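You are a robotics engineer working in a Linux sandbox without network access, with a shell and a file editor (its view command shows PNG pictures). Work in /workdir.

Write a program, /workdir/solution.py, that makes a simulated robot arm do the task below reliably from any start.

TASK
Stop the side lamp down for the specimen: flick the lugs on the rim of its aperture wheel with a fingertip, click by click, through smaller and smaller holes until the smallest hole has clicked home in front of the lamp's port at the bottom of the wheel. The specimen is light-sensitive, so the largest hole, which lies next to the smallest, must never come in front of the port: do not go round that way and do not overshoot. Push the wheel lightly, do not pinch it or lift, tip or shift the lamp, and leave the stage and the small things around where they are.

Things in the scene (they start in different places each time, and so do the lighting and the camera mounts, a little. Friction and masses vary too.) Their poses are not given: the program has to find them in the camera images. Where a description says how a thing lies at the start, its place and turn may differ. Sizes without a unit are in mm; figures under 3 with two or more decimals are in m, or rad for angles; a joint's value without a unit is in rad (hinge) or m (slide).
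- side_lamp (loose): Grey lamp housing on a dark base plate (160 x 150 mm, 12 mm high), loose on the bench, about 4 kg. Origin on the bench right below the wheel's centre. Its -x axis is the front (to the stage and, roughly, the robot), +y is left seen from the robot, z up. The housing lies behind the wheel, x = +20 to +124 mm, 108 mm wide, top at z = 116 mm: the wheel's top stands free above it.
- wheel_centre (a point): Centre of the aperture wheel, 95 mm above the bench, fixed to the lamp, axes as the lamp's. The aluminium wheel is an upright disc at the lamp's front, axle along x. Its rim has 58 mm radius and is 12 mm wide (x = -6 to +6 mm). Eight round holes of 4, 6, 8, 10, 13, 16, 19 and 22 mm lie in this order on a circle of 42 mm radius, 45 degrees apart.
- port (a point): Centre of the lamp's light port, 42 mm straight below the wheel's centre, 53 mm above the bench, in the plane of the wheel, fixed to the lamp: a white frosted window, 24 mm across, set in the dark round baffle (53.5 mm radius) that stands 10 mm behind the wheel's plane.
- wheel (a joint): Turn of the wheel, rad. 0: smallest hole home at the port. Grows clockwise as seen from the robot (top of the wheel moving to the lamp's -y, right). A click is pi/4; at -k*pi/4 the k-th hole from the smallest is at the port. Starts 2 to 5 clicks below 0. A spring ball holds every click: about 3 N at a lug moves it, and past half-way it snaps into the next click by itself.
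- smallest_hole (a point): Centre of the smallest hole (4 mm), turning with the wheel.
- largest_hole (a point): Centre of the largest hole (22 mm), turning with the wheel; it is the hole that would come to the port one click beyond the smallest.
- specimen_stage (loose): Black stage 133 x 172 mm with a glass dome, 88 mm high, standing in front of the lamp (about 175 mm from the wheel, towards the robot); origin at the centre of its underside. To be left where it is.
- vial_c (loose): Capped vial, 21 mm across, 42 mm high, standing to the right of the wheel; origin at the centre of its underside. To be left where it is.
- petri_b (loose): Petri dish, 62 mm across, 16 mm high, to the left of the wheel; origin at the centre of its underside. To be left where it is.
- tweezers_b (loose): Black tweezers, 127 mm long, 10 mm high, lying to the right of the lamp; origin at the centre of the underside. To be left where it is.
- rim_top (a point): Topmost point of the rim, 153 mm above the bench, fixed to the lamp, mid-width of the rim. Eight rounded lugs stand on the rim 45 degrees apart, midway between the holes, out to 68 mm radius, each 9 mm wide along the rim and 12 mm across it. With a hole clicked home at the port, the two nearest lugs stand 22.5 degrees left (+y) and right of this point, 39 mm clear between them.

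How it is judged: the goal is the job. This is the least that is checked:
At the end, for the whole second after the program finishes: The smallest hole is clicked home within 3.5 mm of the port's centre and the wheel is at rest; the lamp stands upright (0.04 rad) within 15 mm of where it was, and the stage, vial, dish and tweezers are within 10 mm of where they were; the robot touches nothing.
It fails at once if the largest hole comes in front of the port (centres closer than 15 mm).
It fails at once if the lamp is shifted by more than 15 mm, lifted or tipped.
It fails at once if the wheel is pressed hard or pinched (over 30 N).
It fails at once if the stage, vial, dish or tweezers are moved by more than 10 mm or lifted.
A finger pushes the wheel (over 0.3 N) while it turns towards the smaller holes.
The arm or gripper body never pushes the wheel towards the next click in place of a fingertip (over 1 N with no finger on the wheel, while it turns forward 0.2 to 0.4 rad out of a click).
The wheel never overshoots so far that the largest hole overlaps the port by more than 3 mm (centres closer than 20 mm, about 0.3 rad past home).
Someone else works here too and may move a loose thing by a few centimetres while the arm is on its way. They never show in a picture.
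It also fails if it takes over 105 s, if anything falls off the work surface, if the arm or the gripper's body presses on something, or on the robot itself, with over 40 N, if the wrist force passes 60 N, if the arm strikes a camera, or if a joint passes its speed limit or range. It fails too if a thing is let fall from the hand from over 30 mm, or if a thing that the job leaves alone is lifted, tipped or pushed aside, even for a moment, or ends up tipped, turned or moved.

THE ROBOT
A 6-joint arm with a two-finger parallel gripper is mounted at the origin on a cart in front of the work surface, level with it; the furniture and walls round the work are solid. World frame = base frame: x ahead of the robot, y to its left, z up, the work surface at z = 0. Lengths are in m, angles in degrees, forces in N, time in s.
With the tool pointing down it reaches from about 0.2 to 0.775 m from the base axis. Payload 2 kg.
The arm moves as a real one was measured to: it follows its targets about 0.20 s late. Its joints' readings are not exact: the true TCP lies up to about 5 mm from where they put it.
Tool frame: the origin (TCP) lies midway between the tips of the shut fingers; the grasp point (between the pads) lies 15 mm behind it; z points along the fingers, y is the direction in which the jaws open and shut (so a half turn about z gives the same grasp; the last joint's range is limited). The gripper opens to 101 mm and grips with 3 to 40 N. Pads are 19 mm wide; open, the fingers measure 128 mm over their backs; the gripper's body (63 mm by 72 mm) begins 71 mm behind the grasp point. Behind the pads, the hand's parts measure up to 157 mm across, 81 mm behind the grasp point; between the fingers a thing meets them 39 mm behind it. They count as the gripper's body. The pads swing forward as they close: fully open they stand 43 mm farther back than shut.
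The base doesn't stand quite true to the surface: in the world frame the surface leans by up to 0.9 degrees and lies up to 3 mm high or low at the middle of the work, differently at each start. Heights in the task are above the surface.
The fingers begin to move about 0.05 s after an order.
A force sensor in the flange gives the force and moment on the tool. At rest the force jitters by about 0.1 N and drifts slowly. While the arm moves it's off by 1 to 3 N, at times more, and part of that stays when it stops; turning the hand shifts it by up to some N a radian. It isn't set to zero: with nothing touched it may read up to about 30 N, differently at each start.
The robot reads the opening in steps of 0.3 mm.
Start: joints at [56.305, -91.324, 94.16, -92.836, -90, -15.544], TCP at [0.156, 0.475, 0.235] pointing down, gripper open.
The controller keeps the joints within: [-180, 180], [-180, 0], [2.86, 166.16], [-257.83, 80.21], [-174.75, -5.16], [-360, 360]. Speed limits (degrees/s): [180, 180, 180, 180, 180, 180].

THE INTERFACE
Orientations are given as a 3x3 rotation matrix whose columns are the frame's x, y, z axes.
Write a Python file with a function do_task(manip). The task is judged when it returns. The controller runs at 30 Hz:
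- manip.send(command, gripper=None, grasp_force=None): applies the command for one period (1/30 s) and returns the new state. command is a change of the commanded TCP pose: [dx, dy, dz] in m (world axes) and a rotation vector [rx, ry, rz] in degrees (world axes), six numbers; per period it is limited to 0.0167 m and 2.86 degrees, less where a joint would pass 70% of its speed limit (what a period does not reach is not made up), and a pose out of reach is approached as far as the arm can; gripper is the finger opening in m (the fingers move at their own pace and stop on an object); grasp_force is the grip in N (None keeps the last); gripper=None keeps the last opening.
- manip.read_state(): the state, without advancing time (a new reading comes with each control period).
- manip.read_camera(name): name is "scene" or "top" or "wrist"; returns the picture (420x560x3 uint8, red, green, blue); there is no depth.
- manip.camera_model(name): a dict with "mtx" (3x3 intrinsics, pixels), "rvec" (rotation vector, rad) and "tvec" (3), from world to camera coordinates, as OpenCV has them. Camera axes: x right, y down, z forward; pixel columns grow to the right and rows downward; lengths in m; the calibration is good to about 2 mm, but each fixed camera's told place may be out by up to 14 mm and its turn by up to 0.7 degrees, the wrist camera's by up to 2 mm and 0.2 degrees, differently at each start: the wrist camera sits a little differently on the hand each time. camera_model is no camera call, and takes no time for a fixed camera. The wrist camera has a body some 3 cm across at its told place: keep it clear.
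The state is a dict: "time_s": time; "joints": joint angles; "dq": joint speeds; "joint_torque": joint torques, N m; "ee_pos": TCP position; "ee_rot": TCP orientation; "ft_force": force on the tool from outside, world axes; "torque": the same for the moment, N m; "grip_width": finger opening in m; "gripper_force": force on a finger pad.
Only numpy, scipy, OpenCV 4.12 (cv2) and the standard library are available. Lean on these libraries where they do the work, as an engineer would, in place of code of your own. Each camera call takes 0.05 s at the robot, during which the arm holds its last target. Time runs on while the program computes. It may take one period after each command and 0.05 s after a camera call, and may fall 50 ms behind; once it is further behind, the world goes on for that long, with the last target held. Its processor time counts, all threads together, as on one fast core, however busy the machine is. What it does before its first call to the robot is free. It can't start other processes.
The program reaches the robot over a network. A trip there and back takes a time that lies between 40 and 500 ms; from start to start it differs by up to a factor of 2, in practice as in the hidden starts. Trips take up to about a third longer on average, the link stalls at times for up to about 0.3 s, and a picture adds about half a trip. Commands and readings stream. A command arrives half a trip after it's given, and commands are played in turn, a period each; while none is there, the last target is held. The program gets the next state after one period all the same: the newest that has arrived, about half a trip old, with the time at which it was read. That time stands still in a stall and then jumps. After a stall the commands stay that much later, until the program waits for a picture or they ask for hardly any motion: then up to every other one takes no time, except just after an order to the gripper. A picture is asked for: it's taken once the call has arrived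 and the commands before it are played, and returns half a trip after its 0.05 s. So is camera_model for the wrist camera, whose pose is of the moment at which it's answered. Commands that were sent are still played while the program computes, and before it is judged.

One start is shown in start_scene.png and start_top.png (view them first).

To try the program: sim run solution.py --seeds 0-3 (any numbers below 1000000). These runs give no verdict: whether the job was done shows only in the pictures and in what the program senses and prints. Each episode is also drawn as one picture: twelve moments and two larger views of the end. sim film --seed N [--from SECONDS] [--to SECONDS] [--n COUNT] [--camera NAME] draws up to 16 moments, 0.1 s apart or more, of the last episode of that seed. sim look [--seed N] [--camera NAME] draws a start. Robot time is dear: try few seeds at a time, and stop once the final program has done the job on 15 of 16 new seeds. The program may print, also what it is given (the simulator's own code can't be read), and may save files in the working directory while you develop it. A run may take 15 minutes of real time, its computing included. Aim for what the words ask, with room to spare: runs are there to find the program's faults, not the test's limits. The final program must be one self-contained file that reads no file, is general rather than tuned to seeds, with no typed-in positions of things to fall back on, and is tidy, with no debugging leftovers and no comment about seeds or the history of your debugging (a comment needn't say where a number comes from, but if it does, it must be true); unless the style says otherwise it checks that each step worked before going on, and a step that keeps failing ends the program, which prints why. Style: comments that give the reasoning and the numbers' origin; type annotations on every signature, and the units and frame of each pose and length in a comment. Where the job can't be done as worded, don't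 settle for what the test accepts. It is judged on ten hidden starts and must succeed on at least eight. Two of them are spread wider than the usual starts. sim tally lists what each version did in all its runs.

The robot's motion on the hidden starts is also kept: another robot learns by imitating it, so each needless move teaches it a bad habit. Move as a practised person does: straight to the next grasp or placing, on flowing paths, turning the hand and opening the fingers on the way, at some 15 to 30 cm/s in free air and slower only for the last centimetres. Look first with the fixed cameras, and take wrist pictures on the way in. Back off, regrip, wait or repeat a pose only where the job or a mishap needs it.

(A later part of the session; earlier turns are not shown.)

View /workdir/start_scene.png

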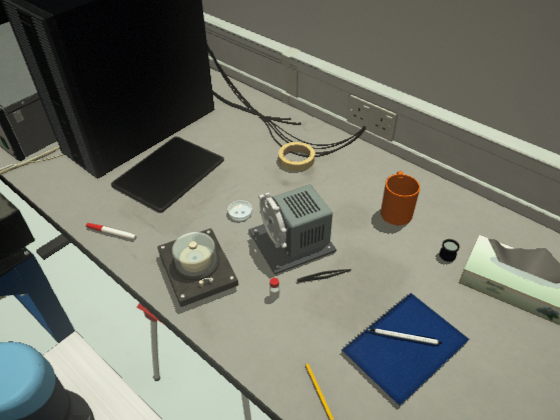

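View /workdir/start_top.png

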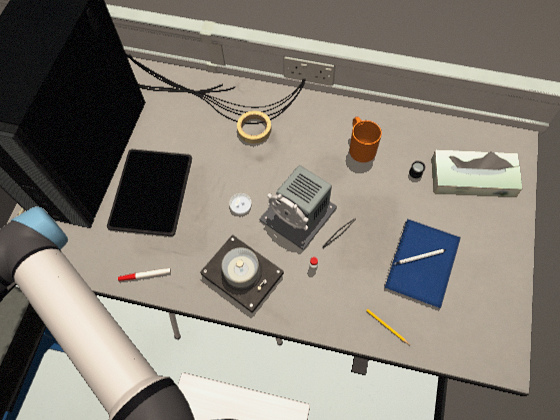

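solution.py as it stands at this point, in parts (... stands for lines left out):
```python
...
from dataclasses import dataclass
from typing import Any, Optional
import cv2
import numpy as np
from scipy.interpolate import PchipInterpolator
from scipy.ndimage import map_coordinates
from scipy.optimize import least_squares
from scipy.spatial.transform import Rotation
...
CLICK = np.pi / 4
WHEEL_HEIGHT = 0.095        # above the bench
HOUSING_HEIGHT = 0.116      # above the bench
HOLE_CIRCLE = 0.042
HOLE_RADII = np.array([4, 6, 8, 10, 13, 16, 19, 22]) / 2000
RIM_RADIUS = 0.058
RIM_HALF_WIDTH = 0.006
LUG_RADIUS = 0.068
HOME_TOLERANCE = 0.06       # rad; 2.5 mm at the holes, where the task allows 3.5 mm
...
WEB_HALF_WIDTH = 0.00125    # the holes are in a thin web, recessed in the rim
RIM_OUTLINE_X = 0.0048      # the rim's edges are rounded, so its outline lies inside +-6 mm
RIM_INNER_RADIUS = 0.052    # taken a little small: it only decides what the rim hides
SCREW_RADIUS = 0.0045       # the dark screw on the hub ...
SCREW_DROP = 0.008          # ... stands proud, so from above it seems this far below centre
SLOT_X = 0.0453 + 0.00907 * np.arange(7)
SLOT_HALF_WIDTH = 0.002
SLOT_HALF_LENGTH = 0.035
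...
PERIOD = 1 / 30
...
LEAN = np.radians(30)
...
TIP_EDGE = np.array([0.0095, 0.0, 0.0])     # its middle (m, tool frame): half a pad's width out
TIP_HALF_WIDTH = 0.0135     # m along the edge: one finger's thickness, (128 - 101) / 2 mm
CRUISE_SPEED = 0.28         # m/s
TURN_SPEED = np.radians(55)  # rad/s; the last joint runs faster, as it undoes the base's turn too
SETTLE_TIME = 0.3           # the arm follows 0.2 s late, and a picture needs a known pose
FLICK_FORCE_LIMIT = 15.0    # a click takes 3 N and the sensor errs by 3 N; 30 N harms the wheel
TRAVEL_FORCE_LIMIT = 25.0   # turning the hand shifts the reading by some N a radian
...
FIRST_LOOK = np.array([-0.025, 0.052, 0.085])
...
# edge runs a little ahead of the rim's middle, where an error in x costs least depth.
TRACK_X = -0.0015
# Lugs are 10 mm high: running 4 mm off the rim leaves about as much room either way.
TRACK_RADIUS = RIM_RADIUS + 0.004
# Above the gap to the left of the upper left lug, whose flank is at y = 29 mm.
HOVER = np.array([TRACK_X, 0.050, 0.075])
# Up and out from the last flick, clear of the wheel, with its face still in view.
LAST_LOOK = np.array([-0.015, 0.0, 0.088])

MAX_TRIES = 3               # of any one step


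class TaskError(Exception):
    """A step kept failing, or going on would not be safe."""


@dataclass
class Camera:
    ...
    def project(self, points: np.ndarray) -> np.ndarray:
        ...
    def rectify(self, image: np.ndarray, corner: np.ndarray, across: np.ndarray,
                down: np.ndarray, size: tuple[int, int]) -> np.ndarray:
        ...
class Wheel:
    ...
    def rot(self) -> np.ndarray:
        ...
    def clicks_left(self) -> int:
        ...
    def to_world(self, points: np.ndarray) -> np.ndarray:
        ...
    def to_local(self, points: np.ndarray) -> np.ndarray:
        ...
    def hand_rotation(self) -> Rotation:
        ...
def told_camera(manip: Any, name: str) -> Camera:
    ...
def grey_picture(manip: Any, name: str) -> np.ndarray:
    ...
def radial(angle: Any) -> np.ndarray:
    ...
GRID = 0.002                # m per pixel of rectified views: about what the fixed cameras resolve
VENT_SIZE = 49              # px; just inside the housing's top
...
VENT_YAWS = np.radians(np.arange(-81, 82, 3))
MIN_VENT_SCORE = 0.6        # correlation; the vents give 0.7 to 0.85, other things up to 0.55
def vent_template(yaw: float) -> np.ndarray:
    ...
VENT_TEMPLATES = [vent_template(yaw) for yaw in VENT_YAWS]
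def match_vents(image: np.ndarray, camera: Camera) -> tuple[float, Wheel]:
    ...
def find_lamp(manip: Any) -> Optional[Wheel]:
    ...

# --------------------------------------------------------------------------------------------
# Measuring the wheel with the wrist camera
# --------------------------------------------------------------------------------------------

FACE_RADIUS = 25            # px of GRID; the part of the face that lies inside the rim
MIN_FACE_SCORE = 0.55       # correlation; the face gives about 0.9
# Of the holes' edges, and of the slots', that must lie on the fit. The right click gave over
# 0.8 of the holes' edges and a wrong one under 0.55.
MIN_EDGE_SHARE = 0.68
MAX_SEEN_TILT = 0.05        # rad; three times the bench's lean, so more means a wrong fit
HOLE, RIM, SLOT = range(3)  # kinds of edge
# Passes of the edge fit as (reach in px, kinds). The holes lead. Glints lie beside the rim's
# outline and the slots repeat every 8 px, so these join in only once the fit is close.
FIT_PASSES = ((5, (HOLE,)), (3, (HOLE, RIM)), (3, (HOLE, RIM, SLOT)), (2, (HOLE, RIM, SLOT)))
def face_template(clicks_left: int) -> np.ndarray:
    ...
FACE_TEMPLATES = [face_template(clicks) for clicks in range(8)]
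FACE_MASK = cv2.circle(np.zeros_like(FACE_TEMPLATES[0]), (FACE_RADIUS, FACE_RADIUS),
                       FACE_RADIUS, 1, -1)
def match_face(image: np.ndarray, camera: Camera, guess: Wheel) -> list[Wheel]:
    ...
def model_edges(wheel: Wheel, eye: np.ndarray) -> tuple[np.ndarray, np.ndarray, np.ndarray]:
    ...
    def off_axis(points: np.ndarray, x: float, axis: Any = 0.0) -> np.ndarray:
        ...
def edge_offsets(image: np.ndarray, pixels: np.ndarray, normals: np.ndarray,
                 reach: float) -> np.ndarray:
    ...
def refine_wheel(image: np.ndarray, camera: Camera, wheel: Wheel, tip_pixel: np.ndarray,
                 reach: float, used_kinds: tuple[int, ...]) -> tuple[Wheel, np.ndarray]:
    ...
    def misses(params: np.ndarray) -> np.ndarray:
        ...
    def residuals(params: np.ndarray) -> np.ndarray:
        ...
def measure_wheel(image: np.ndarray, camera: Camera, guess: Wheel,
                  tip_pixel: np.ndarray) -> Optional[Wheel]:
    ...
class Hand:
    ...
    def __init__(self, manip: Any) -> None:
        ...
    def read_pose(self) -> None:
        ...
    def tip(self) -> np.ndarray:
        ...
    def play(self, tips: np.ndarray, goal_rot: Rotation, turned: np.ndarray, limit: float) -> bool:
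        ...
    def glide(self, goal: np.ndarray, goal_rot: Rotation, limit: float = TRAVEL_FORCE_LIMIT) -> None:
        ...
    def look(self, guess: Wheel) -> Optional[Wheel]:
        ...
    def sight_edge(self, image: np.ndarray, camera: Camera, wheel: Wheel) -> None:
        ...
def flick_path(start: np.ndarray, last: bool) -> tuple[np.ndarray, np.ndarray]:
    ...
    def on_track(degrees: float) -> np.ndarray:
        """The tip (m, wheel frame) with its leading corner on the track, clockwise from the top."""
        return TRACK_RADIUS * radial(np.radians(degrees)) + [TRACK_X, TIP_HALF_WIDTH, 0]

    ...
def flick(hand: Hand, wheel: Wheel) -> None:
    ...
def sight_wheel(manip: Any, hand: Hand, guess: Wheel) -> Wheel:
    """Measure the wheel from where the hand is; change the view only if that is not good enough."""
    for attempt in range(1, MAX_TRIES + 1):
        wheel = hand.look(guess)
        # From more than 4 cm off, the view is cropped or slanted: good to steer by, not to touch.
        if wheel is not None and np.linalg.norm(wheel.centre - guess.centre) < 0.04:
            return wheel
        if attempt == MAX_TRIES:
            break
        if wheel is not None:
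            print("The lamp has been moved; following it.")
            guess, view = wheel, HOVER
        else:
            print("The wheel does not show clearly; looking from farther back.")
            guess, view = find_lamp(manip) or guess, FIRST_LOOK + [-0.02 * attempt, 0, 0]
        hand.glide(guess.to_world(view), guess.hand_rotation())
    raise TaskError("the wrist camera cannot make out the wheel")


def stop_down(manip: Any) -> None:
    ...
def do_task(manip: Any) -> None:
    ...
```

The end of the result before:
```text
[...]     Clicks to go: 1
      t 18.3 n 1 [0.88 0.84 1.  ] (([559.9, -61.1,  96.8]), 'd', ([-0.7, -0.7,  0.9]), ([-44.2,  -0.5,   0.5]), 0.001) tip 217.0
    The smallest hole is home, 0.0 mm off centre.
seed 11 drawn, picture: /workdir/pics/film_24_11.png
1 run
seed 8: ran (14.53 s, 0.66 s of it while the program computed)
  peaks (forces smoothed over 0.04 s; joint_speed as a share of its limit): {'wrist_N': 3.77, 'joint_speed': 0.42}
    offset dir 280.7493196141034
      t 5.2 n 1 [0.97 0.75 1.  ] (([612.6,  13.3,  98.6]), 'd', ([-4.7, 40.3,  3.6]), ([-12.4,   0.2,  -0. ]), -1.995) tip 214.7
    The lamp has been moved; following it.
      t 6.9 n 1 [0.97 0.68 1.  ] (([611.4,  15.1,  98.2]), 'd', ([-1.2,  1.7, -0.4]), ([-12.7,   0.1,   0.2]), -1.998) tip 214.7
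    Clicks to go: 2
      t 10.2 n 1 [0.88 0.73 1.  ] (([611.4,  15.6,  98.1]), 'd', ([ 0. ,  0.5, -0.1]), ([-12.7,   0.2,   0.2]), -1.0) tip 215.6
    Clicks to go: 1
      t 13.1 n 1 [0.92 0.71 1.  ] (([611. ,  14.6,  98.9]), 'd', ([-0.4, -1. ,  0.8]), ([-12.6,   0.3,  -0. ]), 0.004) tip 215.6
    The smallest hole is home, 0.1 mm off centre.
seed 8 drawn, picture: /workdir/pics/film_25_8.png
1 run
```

```bash
cd /workdir; python3 - <<'E'
s=open('solution.py').read()
def rep(a,b):
    global s
    assert a in s,a
    s=s.replace(a,b)
rep('''looking from farther back.")
            guess, view = find_lamp(manip) or guess, FIRST_LOOK + [-0.02 * attempt, 0, 0]''','''looking from farther off.")
            guess, view = find_lamp(manip) or guess, FIRST_LOOK + attempt * STEP_BACK''')
rep('''LAST_LOOK = np.array([-0.015, 0.0, 0.088])
''','''LAST_LOOK = np.array([-0.015, 0.0, 0.088])
# A step back along the camera's line of sight: widens the view and keeps the wheel in it.
STEP_BACK = np.array([-0.02, 0.0, 0.022])
''')
rep('''The right click gave over
# 0.8 of the holes' edges and a wrong one under 0.55.''','''The right click gives over
# 0.8 of the holes' edges and a wrong one under 0.55.''')
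rep('''"""The tip (m, wheel frame) with its leading corner on the track, clockwise from the top."""''','''"""The tip (m, wheel frame) with its leading corner on the track at this angle."""''')
open('solution.py','w').write(s)
E
awk 'length>101{print FILENAME": "FNR}' solution.py; python3 -m pyflakes solution.py 2>&1 | head; sed -n 1,75p solution.py; sed -n '/^# Moving/,$p' solution.py
```

```bash
cd /workdir; sim film --seed 9 --from 14.6 --to 16.9 --n 16 --camera wrist
```

```text
"""Stop the side lamp down by flicking its aperture wheel, one click at a time.

The fixed cameras find the lamp by the vent slots in its top. The shut hand then hovers over
the wheel, leaning back so that the wrist camera sees the wheel's face. Each wrist picture
gives the wheel's pose and the hole at the port, and is followed by one flick, until a
picture shows the smallest hole at home.

Lengths are in m, angles in rad, forces in N and times in s. Frames:
  world  the robot's base frame
  wheel  origin at the wheel's centre, fixed to the lamp: x to the back, y left, z up
  tool   origin at the TCP, z along the fingers, y along the jaws, x to the wrist camera
"""
from dataclasses import dataclass
from typing import Any, Optional

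import cv2
import numpy as np
from scipy.interpolate import PchipInterpolator
from scipy.ndimage import map_coordinates
from scipy.optimize import least_squares
from scipy.spatial.transform import Rotation

# ---- The lamp, from the task's description (m, wheel frame unless stated) ----
CLICK = np.pi / 4
WHEEL_HEIGHT = 0.095        # above the bench
HOUSING_HEIGHT = 0.116      # above the bench
HOLE_CIRCLE = 0.042
HOLE_RADII = np.array([4, 6, 8, 10, 13, 16, 19, 22]) / 2000
RIM_RADIUS = 0.058
RIM_HALF_WIDTH = 0.006
LUG_RADIUS = 0.068
HOME_TOLERANCE = 0.06       # rad; 2.5 mm at the holes, where the task allows 3.5 mm

# ---- The lamp, measured in wrist pictures (m, wheel frame) ----
WEB_HALF_WIDTH = 0.00125    # the holes are in a thin web, recessed in the rim
RIM_OUTLINE_X = 0.0048      # the rim's edges are rounded, so its outline lies inside +-6 mm
RIM_INNER_RADIUS = 0.052    # taken a little small: it only decides what the rim hides
SCREW_RADIUS = 0.0045       # the dark screw on the hub ...
SCREW_DROP = 0.008          # ... stands proud, so from above it seems this far below centre
SLOT_X = 0.0453 + 0.00907 * np.arange(7)
SLOT_HALF_WIDTH = 0.002
SLOT_HALF_LENGTH = 0.035

# ---- The hand ----
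PERIOD = 1 / 30
# Leaning 30 degrees lets the wrist camera look into the holes from where the hand works.
LEAN = np.radians(30)
# With that lean, the fingertip's edge on the camera's side is its lowest part, and this edge
# works the lugs.
TIP_EDGE = np.array([0.0095, 0.0, 0.0])     # its middle (m, tool frame): half a pad's width out
TIP_HALF_WIDTH = 0.0135     # m along the edge: one finger's thickness, (128 - 101) / 2 mm
CRUISE_SPEED = 0.28         # m/s
TURN_SPEED = np.radians(55)  # rad/s; the last joint runs faster, as it undoes the base's turn too
SETTLE_TIME = 0.3           # the arm follows 0.2 s late, and a picture needs a known pose
FLICK_FORCE_LIMIT = 15.0    # a click takes 3 N and the sensor errs by 3 N; 30 N harms the wheel
TRAVEL_FORCE_LIMIT = 25.0   # turning the hand shifts the reading by some N a radian

# ---- Places of the middle of the tip's edge (m, wheel frame) ----
# The first look rests on the fixed cameras, which err by up to 3 cm, and the lamp may be moved
# meanwhile: stay 17 mm above the highest a lug can stand, and back enough to see all the wheel.
FIRST_LOOK = np.array([-0.025, 0.052, 0.085])
# The tip's underside rises more gently to the back than its face does to the front, so the
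# edge runs a little ahead of the rim's middle, where an error in x costs least depth.
TRACK_X = -0.0015
# Lugs are 10 mm high: running 4 mm off the rim leaves about as much room either way.
TRACK_RADIUS = RIM_RADIUS + 0.004
# Above the gap to the left of the upper left lug, whose flank is at y = 29 mm.
HOVER = np.array([TRACK_X, 0.050, 0.075])
# Up and out from the last flick, clear of the wheel, with its face still in view.
LAST_LOOK = np.array([-0.015, 0.0, 0.088])
# A step back along the camera's line of sight: widens the view and keeps the wheel in it.
STEP_BACK = np.array([-0.02, 0.0, 0.022])

MAX_TRIES = 3               # of any one step

# Moving
# --------------------------------------------------------------------------------------------

class Hand:
    """The shut gripper with its camera, moved by the middle of its fingertip's lowest edge."""

    def __init__(self, manip: Any) -> None:
        self.manip = manip
        camera = told_camera(manip, "wrist")
        self.read_pose()
        to_tool = self.rot.inv().as_matrix()
        # The wrist camera with its pose in the tool frame, which saves a trip at each picture.
        self.mount = Camera(camera.mtx, to_tool @ camera.rot, to_tool @ (camera.pos - self.tcp))
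        self.edge = TIP_EDGE    # m, tool frame

    def read_pose(self) -> None:
        """Take the pose of the arm at rest as the commanded one, so that no error adds up."""
        state = self.manip.read_state()
        self.tcp = np.array(state["ee_pos"])                # m, world frame
        self.rot = Rotation.from_matrix(state["ee_rot"])    # world frame

    @property
    def tip(self) -> np.ndarray:
        """The commanded place of the tip's edge (m, world frame)."""
        return self.tcp + self.rot.apply(self.edge)

    def play(self, tips: np.ndarray, goal_rot: Rotation, turned: np.ndarray, limit: float) -> bool:
        """Send the tip through one point a period (m, world frame), then let the arm settle.

        turned is the share of the turn to goal_rot at each point. Stops and returns False
        if the force changes by more than limit (N).
        """
        rest_force = np.array(self.manip.read_state()["ft_force"])
        turn = (goal_rot * self.rot.inv()).as_rotvec()
        rots = Rotation.from_rotvec(np.outer(turned, turn)) * self.rot
        tcps = tips - rots.apply(self.edge)
        for step in range(len(tips) + round(SETTLE_TIME / PERIOD)):
            i = min(step, len(tips) - 1)
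            command = np.r_[tcps[i] - self.tcp, (rots[i] * self.rot.inv()).as_rotvec(degrees=True)]
            state = self.manip.send(command, gripper=0.0)
            self.tcp, self.rot = tcps[i], rots[i]
            if np.linalg.norm(state["ft_force"] - rest_force) > limit:
                return False
        return True

    def glide(self, goal: np.ndarray, goal_rot: Rotation, limit: float = TRAVEL_FORCE_LIMIT) -> None:
        """Take the tip straight to goal (m, world frame), turning the hand on the way."""
        duration = max(np.linalg.norm(goal - self.tip) / CRUISE_SPEED,
                       (goal_rot * self.rot.inv()).magnitude() / TURN_SPEED)
        # A steady speed, eased in and out over 0.7 s.
        speed = np.convolve(np.ones(int(duration / PERIOD) + 1), np.hanning(round(0.7 / PERIOD)))
        share = np.cumsum(speed) / speed.sum()
        if not self.play(self.tip + np.outer(share, goal - self.tip), goal_rot, share, limit):
            raise TaskError("the hand met something in free air")

    def look(self, guess: Wheel) -> Optional[Wheel]:
        """Measure the wheel, and where the fingertip really is, from one wrist picture."""
        image = cv2.GaussianBlur(grey_picture(self.manip, "wrist"), (0, 0), 0.7)
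        self.read_pose()
        camera = Camera(self.mount.mtx, self.rot.as_matrix() @ self.mount.rot,
                        self.tcp + self.rot.apply(self.mount.pos))
        wheel = measure_wheel(image, camera, guess, self.mount.project(self.edge))
        if wheel is not None:
            self.sight_edge(image, camera, wheel)
        return wheel

    def sight_edge(self, image: np.ndarray, camera: Camera, wheel: Wheel) -> None:
        """Move the tip's edge to where the picture shows it, if it shows as a clean line.

        The camera's told pose errs by up to 2.7 mm at the tip, much of the room over the rim.
        Seen in the same picture, tip and wheel err alike, and the error across the view cancels.
        """
        # The pads leave a notch in the middle of the edge, so use its two ends (m, tool frame).
        points = TIP_EDGE + np.outer(np.outer([-1, 1], np.linspace(0.006, 0.010, 6)), [0, 1, 0])
        # A vent slot behind the black finger would pass for a part of it.
        eye = wheel.to_local(camera.pos)
        rays = wheel.to_local(self.tcp + self.rot.apply(points)) - eye
        behind_y = eye[1] + rays[:, 1] * (HOUSING_HEIGHT - WHEEL_HEIGHT - eye[2]) / rays[:, 2]
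        upward = np.tile([0.0, -1.0], (len(points), 1))
        offsets = edge_offsets(30 * np.log(image + 10), self.mount.project(points), upward, reach=7)
        offsets = offsets[np.isfinite(offsets) & (abs(behind_y) > SLOT_HALF_LENGTH + 0.003)]
        if len(offsets) >= 5 and np.subtract(*np.percentile(offsets, [80, 20])) < 0.7:
            depth = (TIP_EDGE - self.mount.pos) @ self.mount.rot[:, 2]
            shift = np.median(offsets) * depth / self.mount.mtx[1, 1]
            self.edge = TIP_EDGE - shift * self.mount.rot[:, 1]


def flick_path(start: np.ndarray, last: bool) -> tuple[np.ndarray, np.ndarray]:
    """One flick from start: the tip's place each period (m, wheel frame), and the share turned.

    The tip drops in left of the upper left lug and carries it over the top like a gear's
    tooth. It leaves from the middle of the gap at the top, with the lug past half-way but
    short of its next click: the spring does the rest, and the tip cannot drive it too far.
    """
    def on_track(degrees: float) -> np.ndarray:
        """The tip (m, wheel frame) with its leading corner on the track at this angle."""
        return TRACK_RADIUS * radial(np.radians(degrees)) + [TRACK_X, TIP_HALF_WIDTH, 0]

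    # Legs as (duration in s, end point in m in the wheel frame); the push runs at about 5 cm/s.
    legs = [(0.40, np.array([TRACK_X, HOVER[1], 0.055])),
            (0.25, on_track(-28)),
            (0.25, on_track(-15)),
            (0.25, on_track(-2)),
            (0.25, np.array([TRACK_X, 0.002, TRACK_RADIUS])),
            (0.25, np.array([TRACK_X, 0.0, 0.073]))]
    if last:
        legs += [(0.35, LAST_LOOK)]
    else:
        legs += [(0.20, np.array([TRACK_X, 0.015, 0.078])), (0.40, HOVER)]
    distance = np.linalg.norm(HOVER - start)
    if distance > 0.003:
        legs.insert(0, (0.2 + distance / 0.15, HOVER))

    # PCHIP never swings beyond its points, and a repeated point starts and ends it at rest.
    times = np.cumsum([0.0] + [duration for duration, _ in legs])
    points = [start] + [point for _, point in legs]
    path = PchipInterpolator(np.r_[-1, times, times[-1] + 1], [start] + points + [points[-1]])
    ticks = np.arange(PERIOD, times[-1] + PERIOD, PERIOD)
    return path(ticks), np.sin(np.pi / 2 * np.minimum(ticks / times[1], 1)) ** 2


def flick(hand: Hand, wheel: Wheel) -> None:
    """Push the wheel on by one click; if it resists, lift straight out for a new look."""
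    path, turned = flick_path(wheel.to_local(hand.tip), last=wheel.clicks_left == 1)
    if not hand.play(wheel.to_world(path), wheel.hand_rotation(), turned, FLICK_FORCE_LIMIT):
        print("The flick met too much force; lifting out.")
        clear = np.append(wheel.to_local(hand.tip)[:2], FIRST_LOOK[2])
        hand.glide(wheel.to_world(clear), hand.rot, limit=np.inf)


# --------------------------------------------------------------------------------------------
# The job
# --------------------------------------------------------------------------------------------

def sight_wheel(manip: Any, hand: Hand, guess: Wheel) -> Wheel:
    """Measure the wheel from where the hand is; change the view only if that is not good enough."""
    for attempt in range(1, MAX_TRIES + 1):
        wheel = hand.look(guess)
        # From more than 4 cm off, the view is cropped or slanted: good to steer by, not to touch.
        if wheel is not None and np.linalg.norm(wheel.centre - guess.centre) < 0.04:
            return wheel
        if attempt == MAX_TRIES:
            break
        if wheel is not None:
            print("The lamp has been moved; following it.")
            guess, view = wheel, HOVER
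        else:
            print("The wheel does not show clearly; looking from farther off.")
            guess, view = find_lamp(manip) or guess, FIRST_LOOK + attempt * STEP_BACK
        hand.glide(guess.to_world(view), guess.hand_rotation())
    raise TaskError("the wrist camera cannot make out the wheel")


def stop_down(manip: Any) -> None:
    hand = Hand(manip)
    rough = next(filter(None, (find_lamp(manip) for _ in range(MAX_TRIES))), None)
    if rough is None:
        raise TaskError("the fixed cameras cannot find the lamp")
    hand.glide(rough.to_world(FIRST_LOOK), rough.hand_rotation())
    wheel = sight_wheel(manip, hand, rough)
    if manip.read_state()["grip_width"] > 0.003:
        raise TaskError("the fingers have not shut")

    misses = 0
    while wheel.clicks_left > 0:
        before = wheel.clicks_left
        print(f"Clicks to go: {before}")
        if before == len(HOLE_RADII) - 1:
            raise TaskError("the largest hole is at the port")
        flick(hand, wheel)
        wheel = sight_wheel(manip, hand, wheel)
        misses = 0 if wheel.clicks_left < before else misses + 1
        if wheel.clicks_left > before:
            raise TaskError("the wheel has turned to a larger hole")
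        if misses == MAX_TRIES:
            raise TaskError(f"the wheel has not moved in {MAX_TRIES} flicks")

    # The spring may still be drawing the wheel home; another flick would bring the largest hole.
    for _ in range(MAX_TRIES):
        if abs(wheel.turn) < HOME_TOLERANCE:
            off_centre = HOLE_CIRCLE * abs(wheel.turn)
            print(f"The smallest hole is home, {1000 * off_centre:.1f} mm off centre.")
            return
        wheel = sight_wheel(manip, hand, wheel)
    raise TaskError(f"the wheel rests {wheel.turn:+.2f} rad from home")


def do_task(manip: Any) -> None:
    try:
        stop_down(manip)
    except TaskError as error:
        print(f"Stopped: {error}.")
```

```text
picture: /workdir/pics/part_0_9.png
```

View /workdir/pics/part_0_9.png

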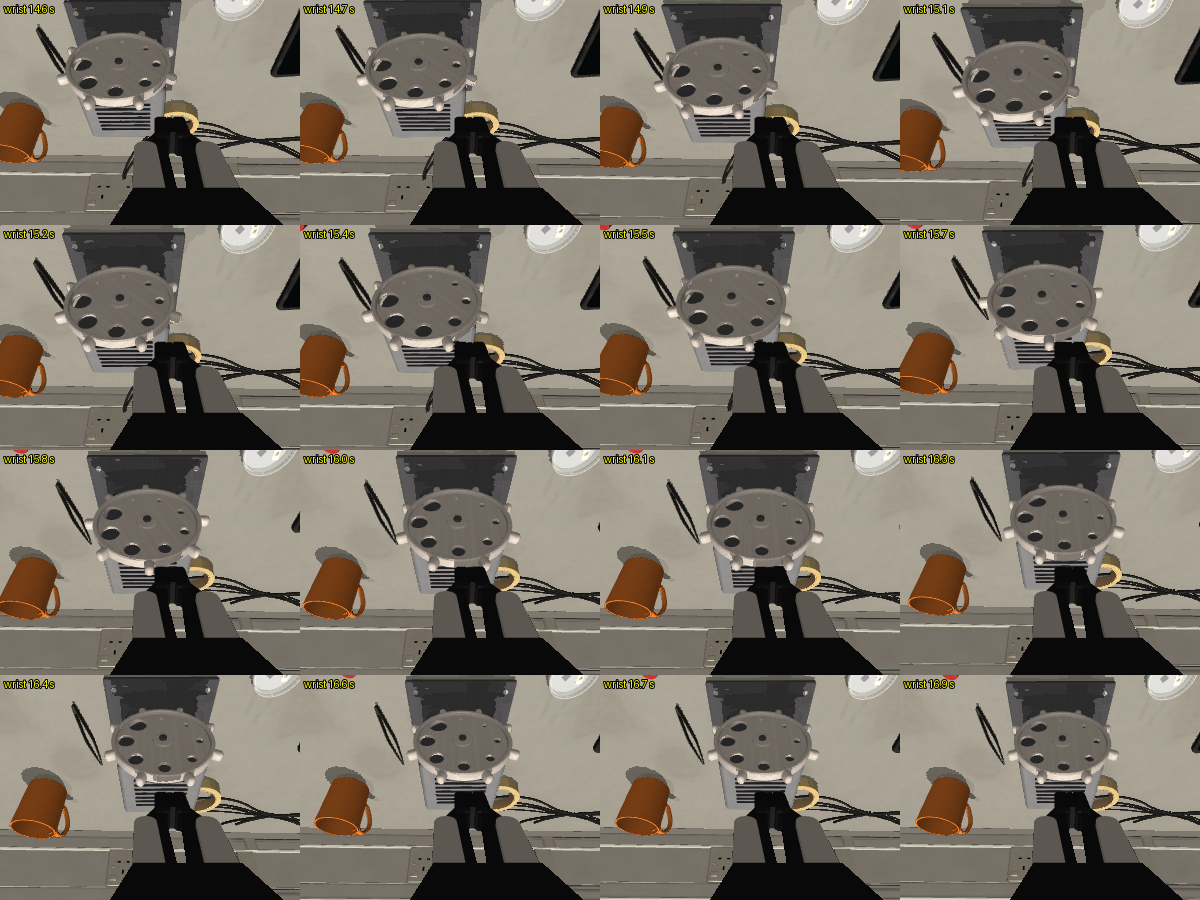

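```bash
cd /workdir; sim run solution.py --seeds 100-107 | grep -v "printed" | sed 's/(forces smoothed.*limit)//' | tr '\n' ' ' | sed 's/seed \([0-9]*\):/\nseed \1:/g; s/  */ /g'
```

```text

seed 100: ran (13.99 s, 0.47 s of it while the program computed) peaks : {'wrist_N': 3.49, 'joint_speed': 0.31} Clicks to go: 2 Clicks to go: 1 The smallest hole is home, 0.1 mm off centre. 
seed 101: ran (17.62 s, 0.65 s of it while the program computed) peaks : {'wrist_N': 5.89, 'joint_speed': 0.46} Clicks to go: 3 Clicks to go: 2 Clicks to go: 1 The smallest hole is home, 0.1 mm off centre. 
seed 102: ran (12.36 s, 0.32 s of it while the program computed) peaks : {'wrist_N': 3.52, 'joint_speed': 0.37} Clicks to go: 2 Clicks to go: 1 The smallest hole is home, 0.1 mm off centre. 
seed 103: ran (22.42 s, 0.91 s of it while the program computed) peaks : {'wrist_N': 4.33, 'joint_speed': 0.47} Clicks to go: 5 Clicks to go: 4 Clicks to go: 3 Clicks to go: 2 Clicks to go: 1 The smallest hole is home, 0.1 mm off centre. 
seed 104: ran (16.98 s, 0.54 s of it while the program computed) peaks : {'wrist_N': 3.65, 'joint_speed': 0.46} Clicks to go: 3 Clicks to go: 2 Clicks to go: 1 The smallest hole is home, 0.1 mm off centre. 
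seed 105: ran (15.93 s, 0.53 s of it while the program computed) peaks : {'wrist_N': 3.87, 'joint_speed': 0.49} Clicks to go: 3 Clicks to go: 2 Clicks to go: 1 The smallest hole is home, 0.0 mm off centre. 
seed 106: ran (22.14 s, 0.8 s of it while the program computed) peaks : {'wrist_N': 4.36, 'joint_speed': 0.43} Clicks to go: 5 Clicks to go: 4 Clicks to go: 3 Clicks to go: 2 Clicks to go: 1 The smallest hole is home, 0.2 mm off centre. 
seed 107: ran (19.59 s, 0.53 s of it while the program computed) peaks : {'wrist_N': 6.13, 'joint_speed': 0.52} Clicks to go: 4 Clicks to go: 3 Clicks to go: 2 Clicks to go: 1 The smallest hole is home, 0.1 mm off centre. seed 100 drawn, picture: /workdir/pics/film_33_100.png seed 101 drawn, picture: /workdir/pics/film_33_101.png seed 102 drawn, picture: /workdir/pics/film_33_102.png seed 103 drawn, picture: /workdir/pics/film_33_103.png seed 104 drawn, picture: /workdir/pics/film_33_104.png seed 105 drawn, picture: /workdir/pics/film_33_105.png seed 106 drawn, picture: /workdir/pics/film_33_106.png seed 107 drawn, picture: /workdir/pics/film_33_107.png 8 run
```

```bash
cd /workdir; sim run solution.py --seeds 108-115 | grep -v "printed\|drawn" | sed 's/(forces smoothed.*limit)//' | tr '\n' ' ' | sed 's/seed \([0-9]*\):/\nseed \1:/g; s/  */ /g'; echo; python3 - <<'E'
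import cv2,glob,numpy as np
o=[];w=[]
for n in range(100,116):
    f=glob.glob(f'/workdir/pics/film_*_{n}.png')[0]
    im=cv2.imread(f); a=im[:225,:300]; b=im[450:675,900:]
    g=lambda x:cv2.cvtColor(x,cv2.COLOR_BGR2GRAY)
    x=cv2.resize(np.dstack([g(a),g(a),g(b)])[50:200,70:260],None,fx=2.2,fy=2.2); cv2.putText(x,str(n),(5,20),0,.6,(0,255,255),2); o.append(x)
    x=cv2.resize(im[705:925,180:470],None,fx=1.4,fy=1.4); cv2.putText(x,str(n),(5,20),0,.6,(0,255,255),2); w.append(x)
for nm,o in (('a',o),('b',w)): cv2.imwrite(f'/workdir/pics/{nm}.png',np.vstack([np.hstack(o[i:i+4]) for i in (0,4,8,12)]))
E
sim tally
```

View /workdir/pics/a.png

View /workdir/pics/b.png

```text

seed 108: ran (22.06 s, 0.9 s of it while the program computed) peaks : {'wrist_N': 4.26, 'joint_speed': 0.47} Clicks to go: 5 Clicks to go: 4 Clicks to go: 3 Clicks to go: 2 Clicks to go: 1 The smallest hole is home, 0.0 mm off centre. 
seed 109: ran (15.89 s, 0.57 s of it while the program computed) peaks : {'wrist_N': 3.46, 'joint_speed': 0.32} Clicks to go: 3 Clicks to go: 2 Clicks to go: 1 The smallest hole is home, 0.3 mm off centre. 
seed 110: ran (13.36 s, 0.5 s of it while the program computed) peaks : {'wrist_N': 4.33, 'joint_speed': 0.49} Clicks to go: 2 Clicks to go: 1 The smallest hole is home, 0.1 mm off centre. 
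seed 111: ran (13.9 s, 0.47 s of it while the program computed) peaks : {'wrist_N': 3.96, 'joint_speed': 0.45} Clicks to go: 2 Clicks to go: 1 The smallest hole is home, 0.1 mm off centre. 
seed 112: ran (23.9 s, 1.02 s of it while the program computed) peaks : {'wrist_N': 3.27, 'joint_speed': 0.44} Clicks to go: 5 Clicks to go: 4 Clicks to go: 3 Clicks to go: 2 Clicks to go: 1 The smallest hole is home, 0.2 mm off centre. 
seed 113: ran (13.56 s, 0.44 s of it while the program computed) peaks : {'wrist_N': 5.65, 'joint_speed': 0.52} Clicks to go: 2 Clicks to go: 1 The smallest hole is home, 0.2 mm off centre. 
seed 114: ran (13.59 s, 1.91 s of it while the program computed) peaks : {'wrist_N': 0.79, 'joint_speed': 0.52} The wheel does not show clearly; looking from farther off. The wheel does not show clearly; looking from farther off. Stopped: the wrist camera cannot make out the wheel. 
seed 115: ran (21.52 s, 0.82 s of it while the program computed) peaks : {'wrist_N': 4.89, 'joint_speed': 0.51} Clicks to go: 5 Clicks to go: 4 Clicks to go: 3 Clicks to go: 2 Clicks to go: 1 The smallest hole is home, 0.1 mm off centre. 8 run 
version 1, dev/probe0.py: 6 runs, on seeds 0-5; peak wrist force 0 N, highest fall 0 mm, largest shift of a thing to be left alone 0 mm
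version 2, dev/probe1.py: 2 runs, on seeds 1-2; peak wrist force 0 N, highest fall 0 mm, largest shift of a thing to be left alone 0 mm
version 3, dev/_touch.py: 2 runs, on seeds 3-4; peak wrist force 10 N, highest fall 0 mm, largest shift of a thing to be left alone 0 mm
version 4, dev/_run.py: 4 runs, on seeds 0-3; peak wrist force 7 N, highest fall 0 mm, largest shift of a thing to be left alone 0 mm
version 5, dev/_run.py: 8 runs, on seeds 4-11; peak wrist force 6 N, highest fall 0 mm, largest shift of a thing to be left alone 0 mm
version 6, dev/_fa.py: 1 runs, on seeds 8; peak wrist force 4 N, highest fall 0 mm, largest shift of a thing to be left alone 0 mm
version 7, dev/_fb.py: 1 runs, on seeds 11; peak wrist force 4 N, highest fall 0 mm, largest shift of a thing to be left alone 0 mm
version 8, dev/_fc.py: 1 runs, on seeds 8; peak wrist force 4 N, highest fall 0 mm, largest shift of a thing to be left alone 0 mm
version 9, solution.py as it stands: 16 runs, on seeds 100-115; peak wrist force 6 N, highest fall 0 mm, largest shift of a thing to be left alone 0 mm
```

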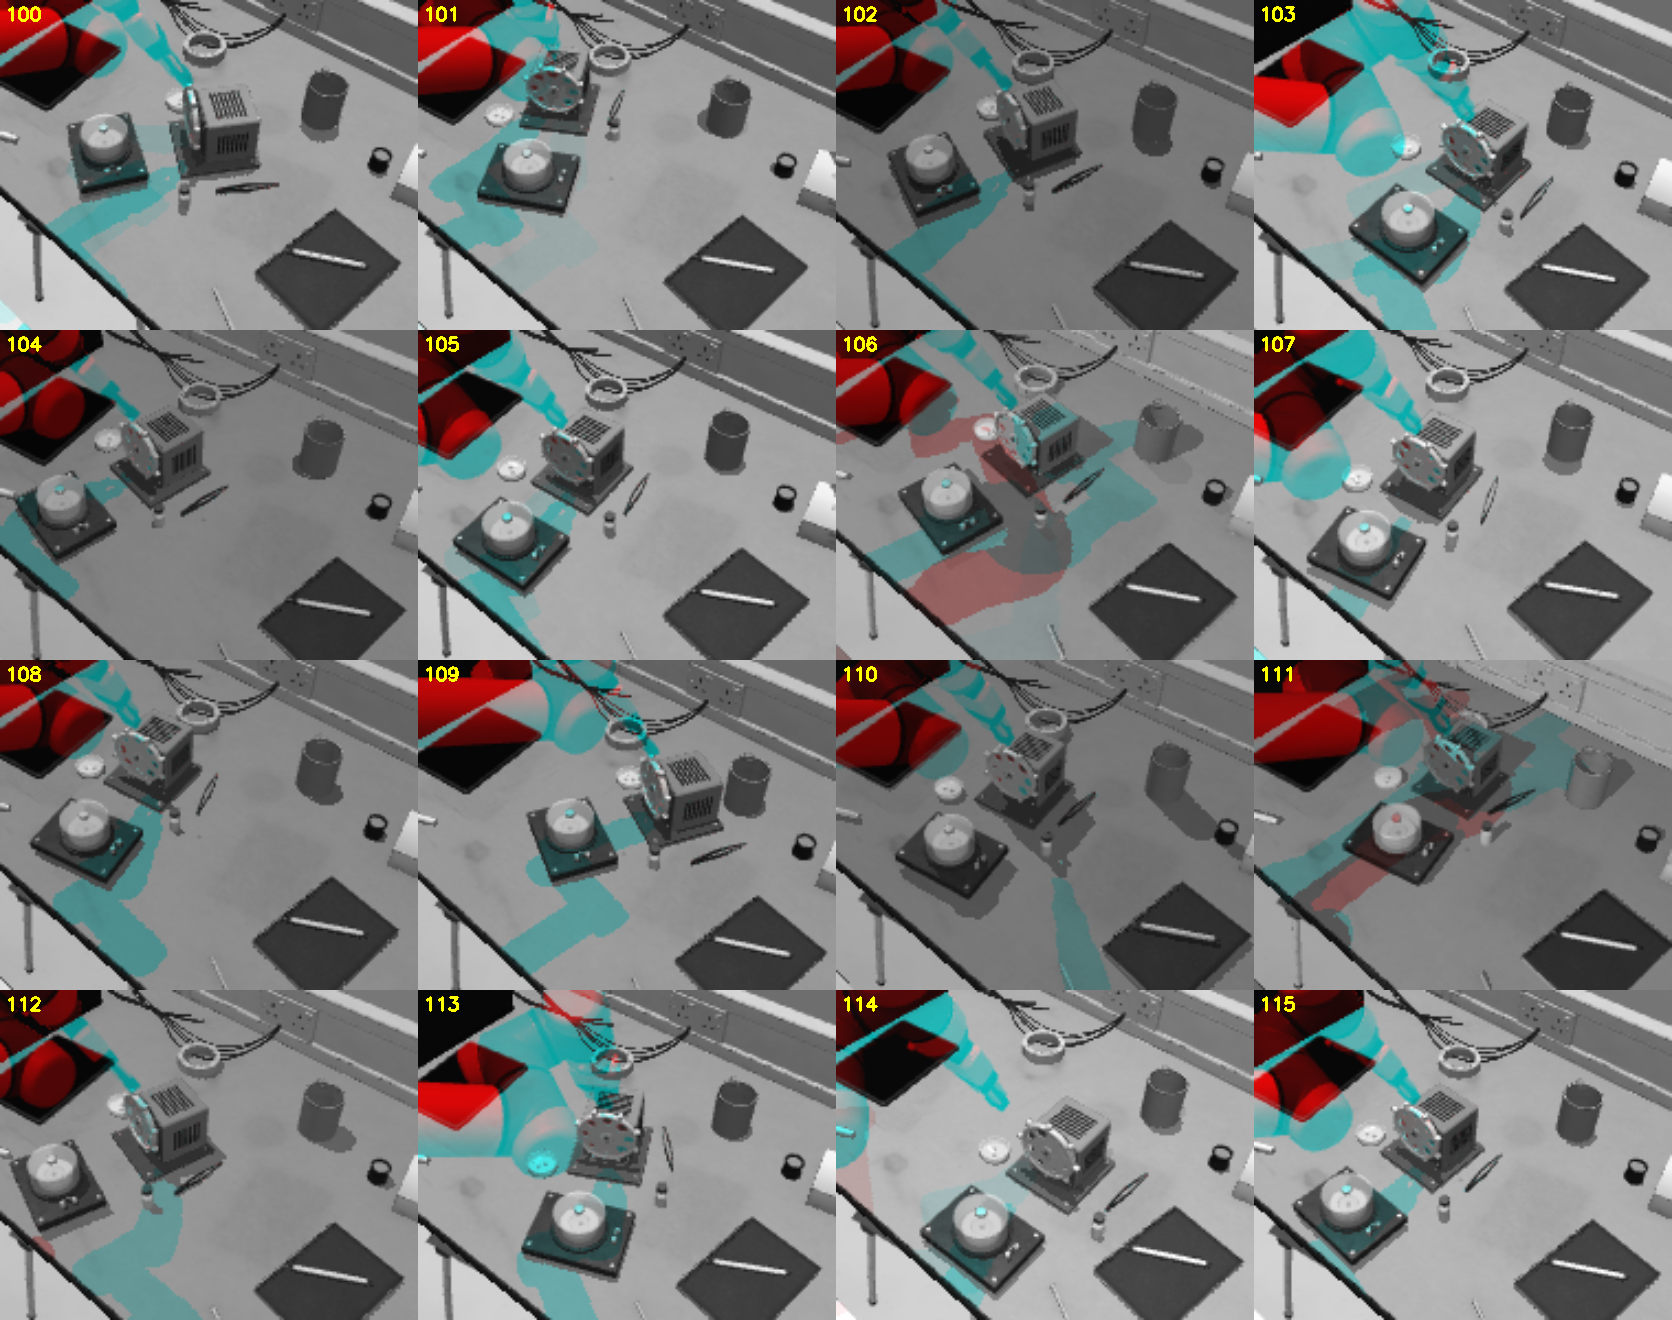

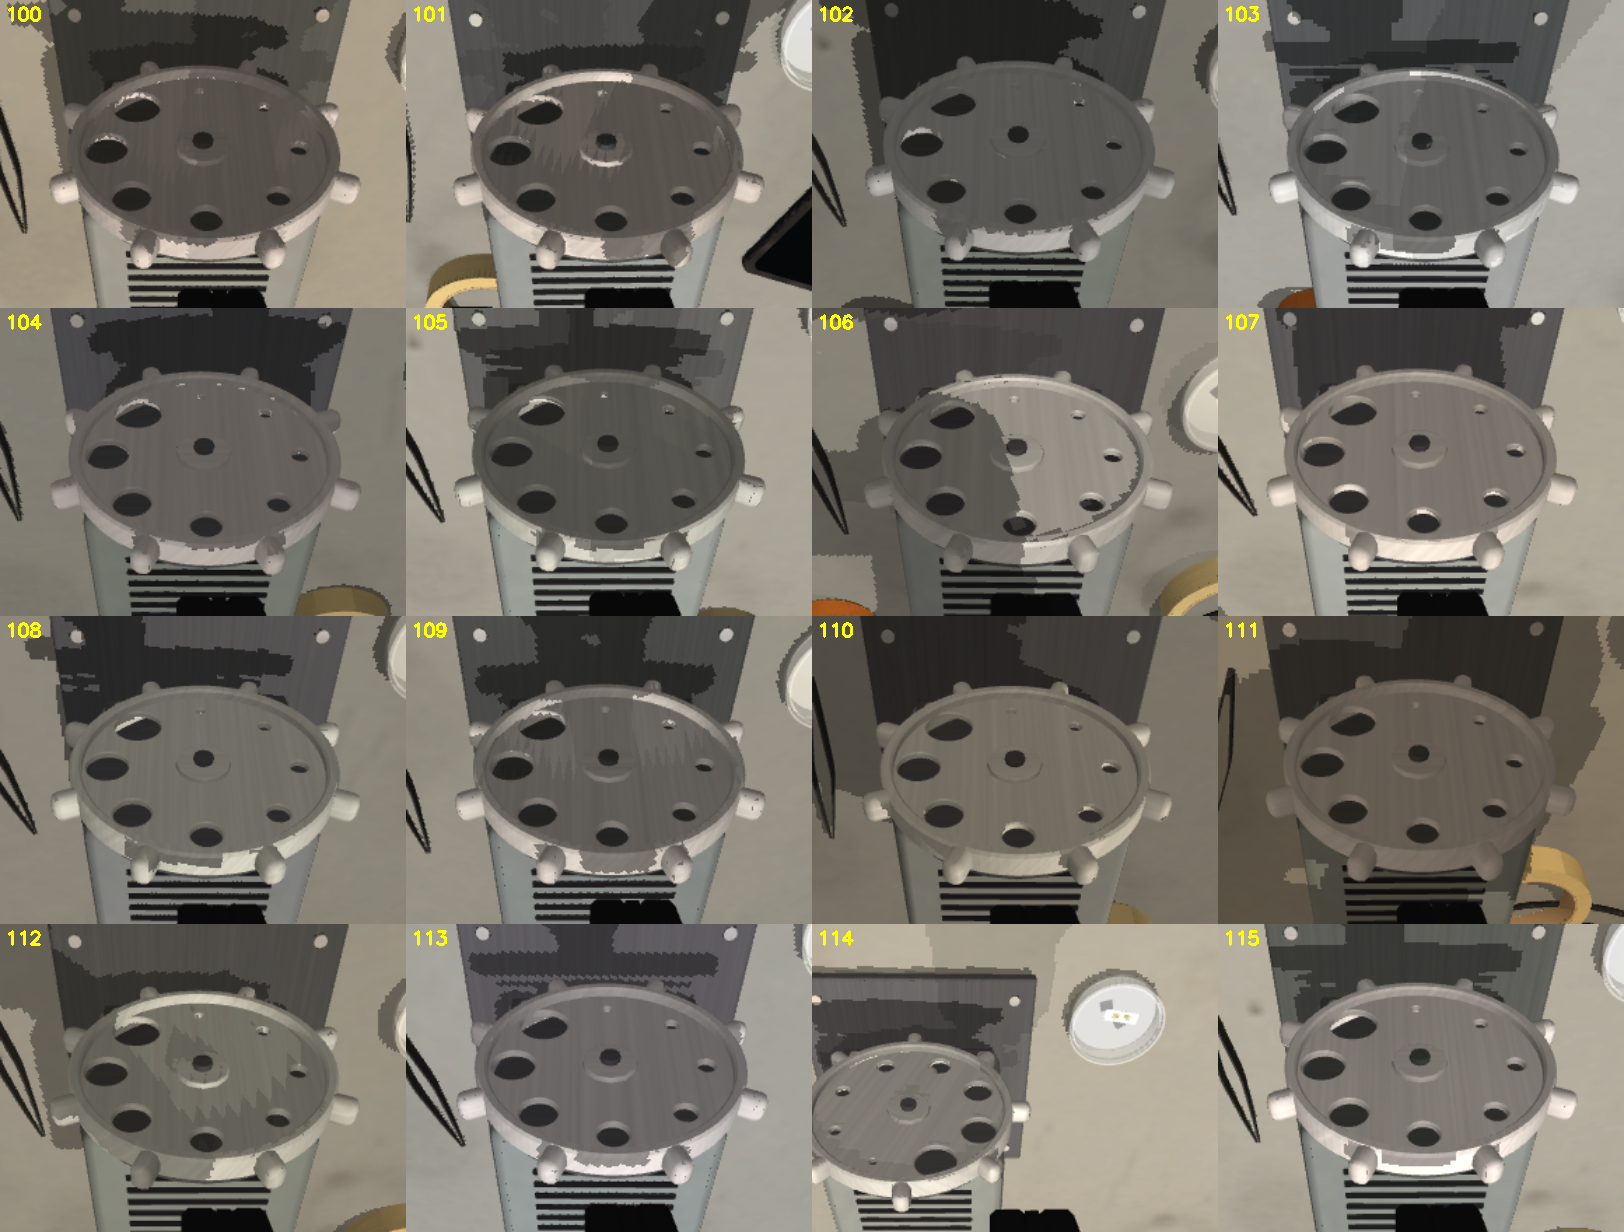

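```bash
cd /workdir; sim film --seed 114 --from 0 --to 13 --n 12 --camera wrist; sim look --seed 114 --camera scene
```

```text
picture: /workdir/pics/part_1_114.png
picture: /workdir/pics/look_4.png
```

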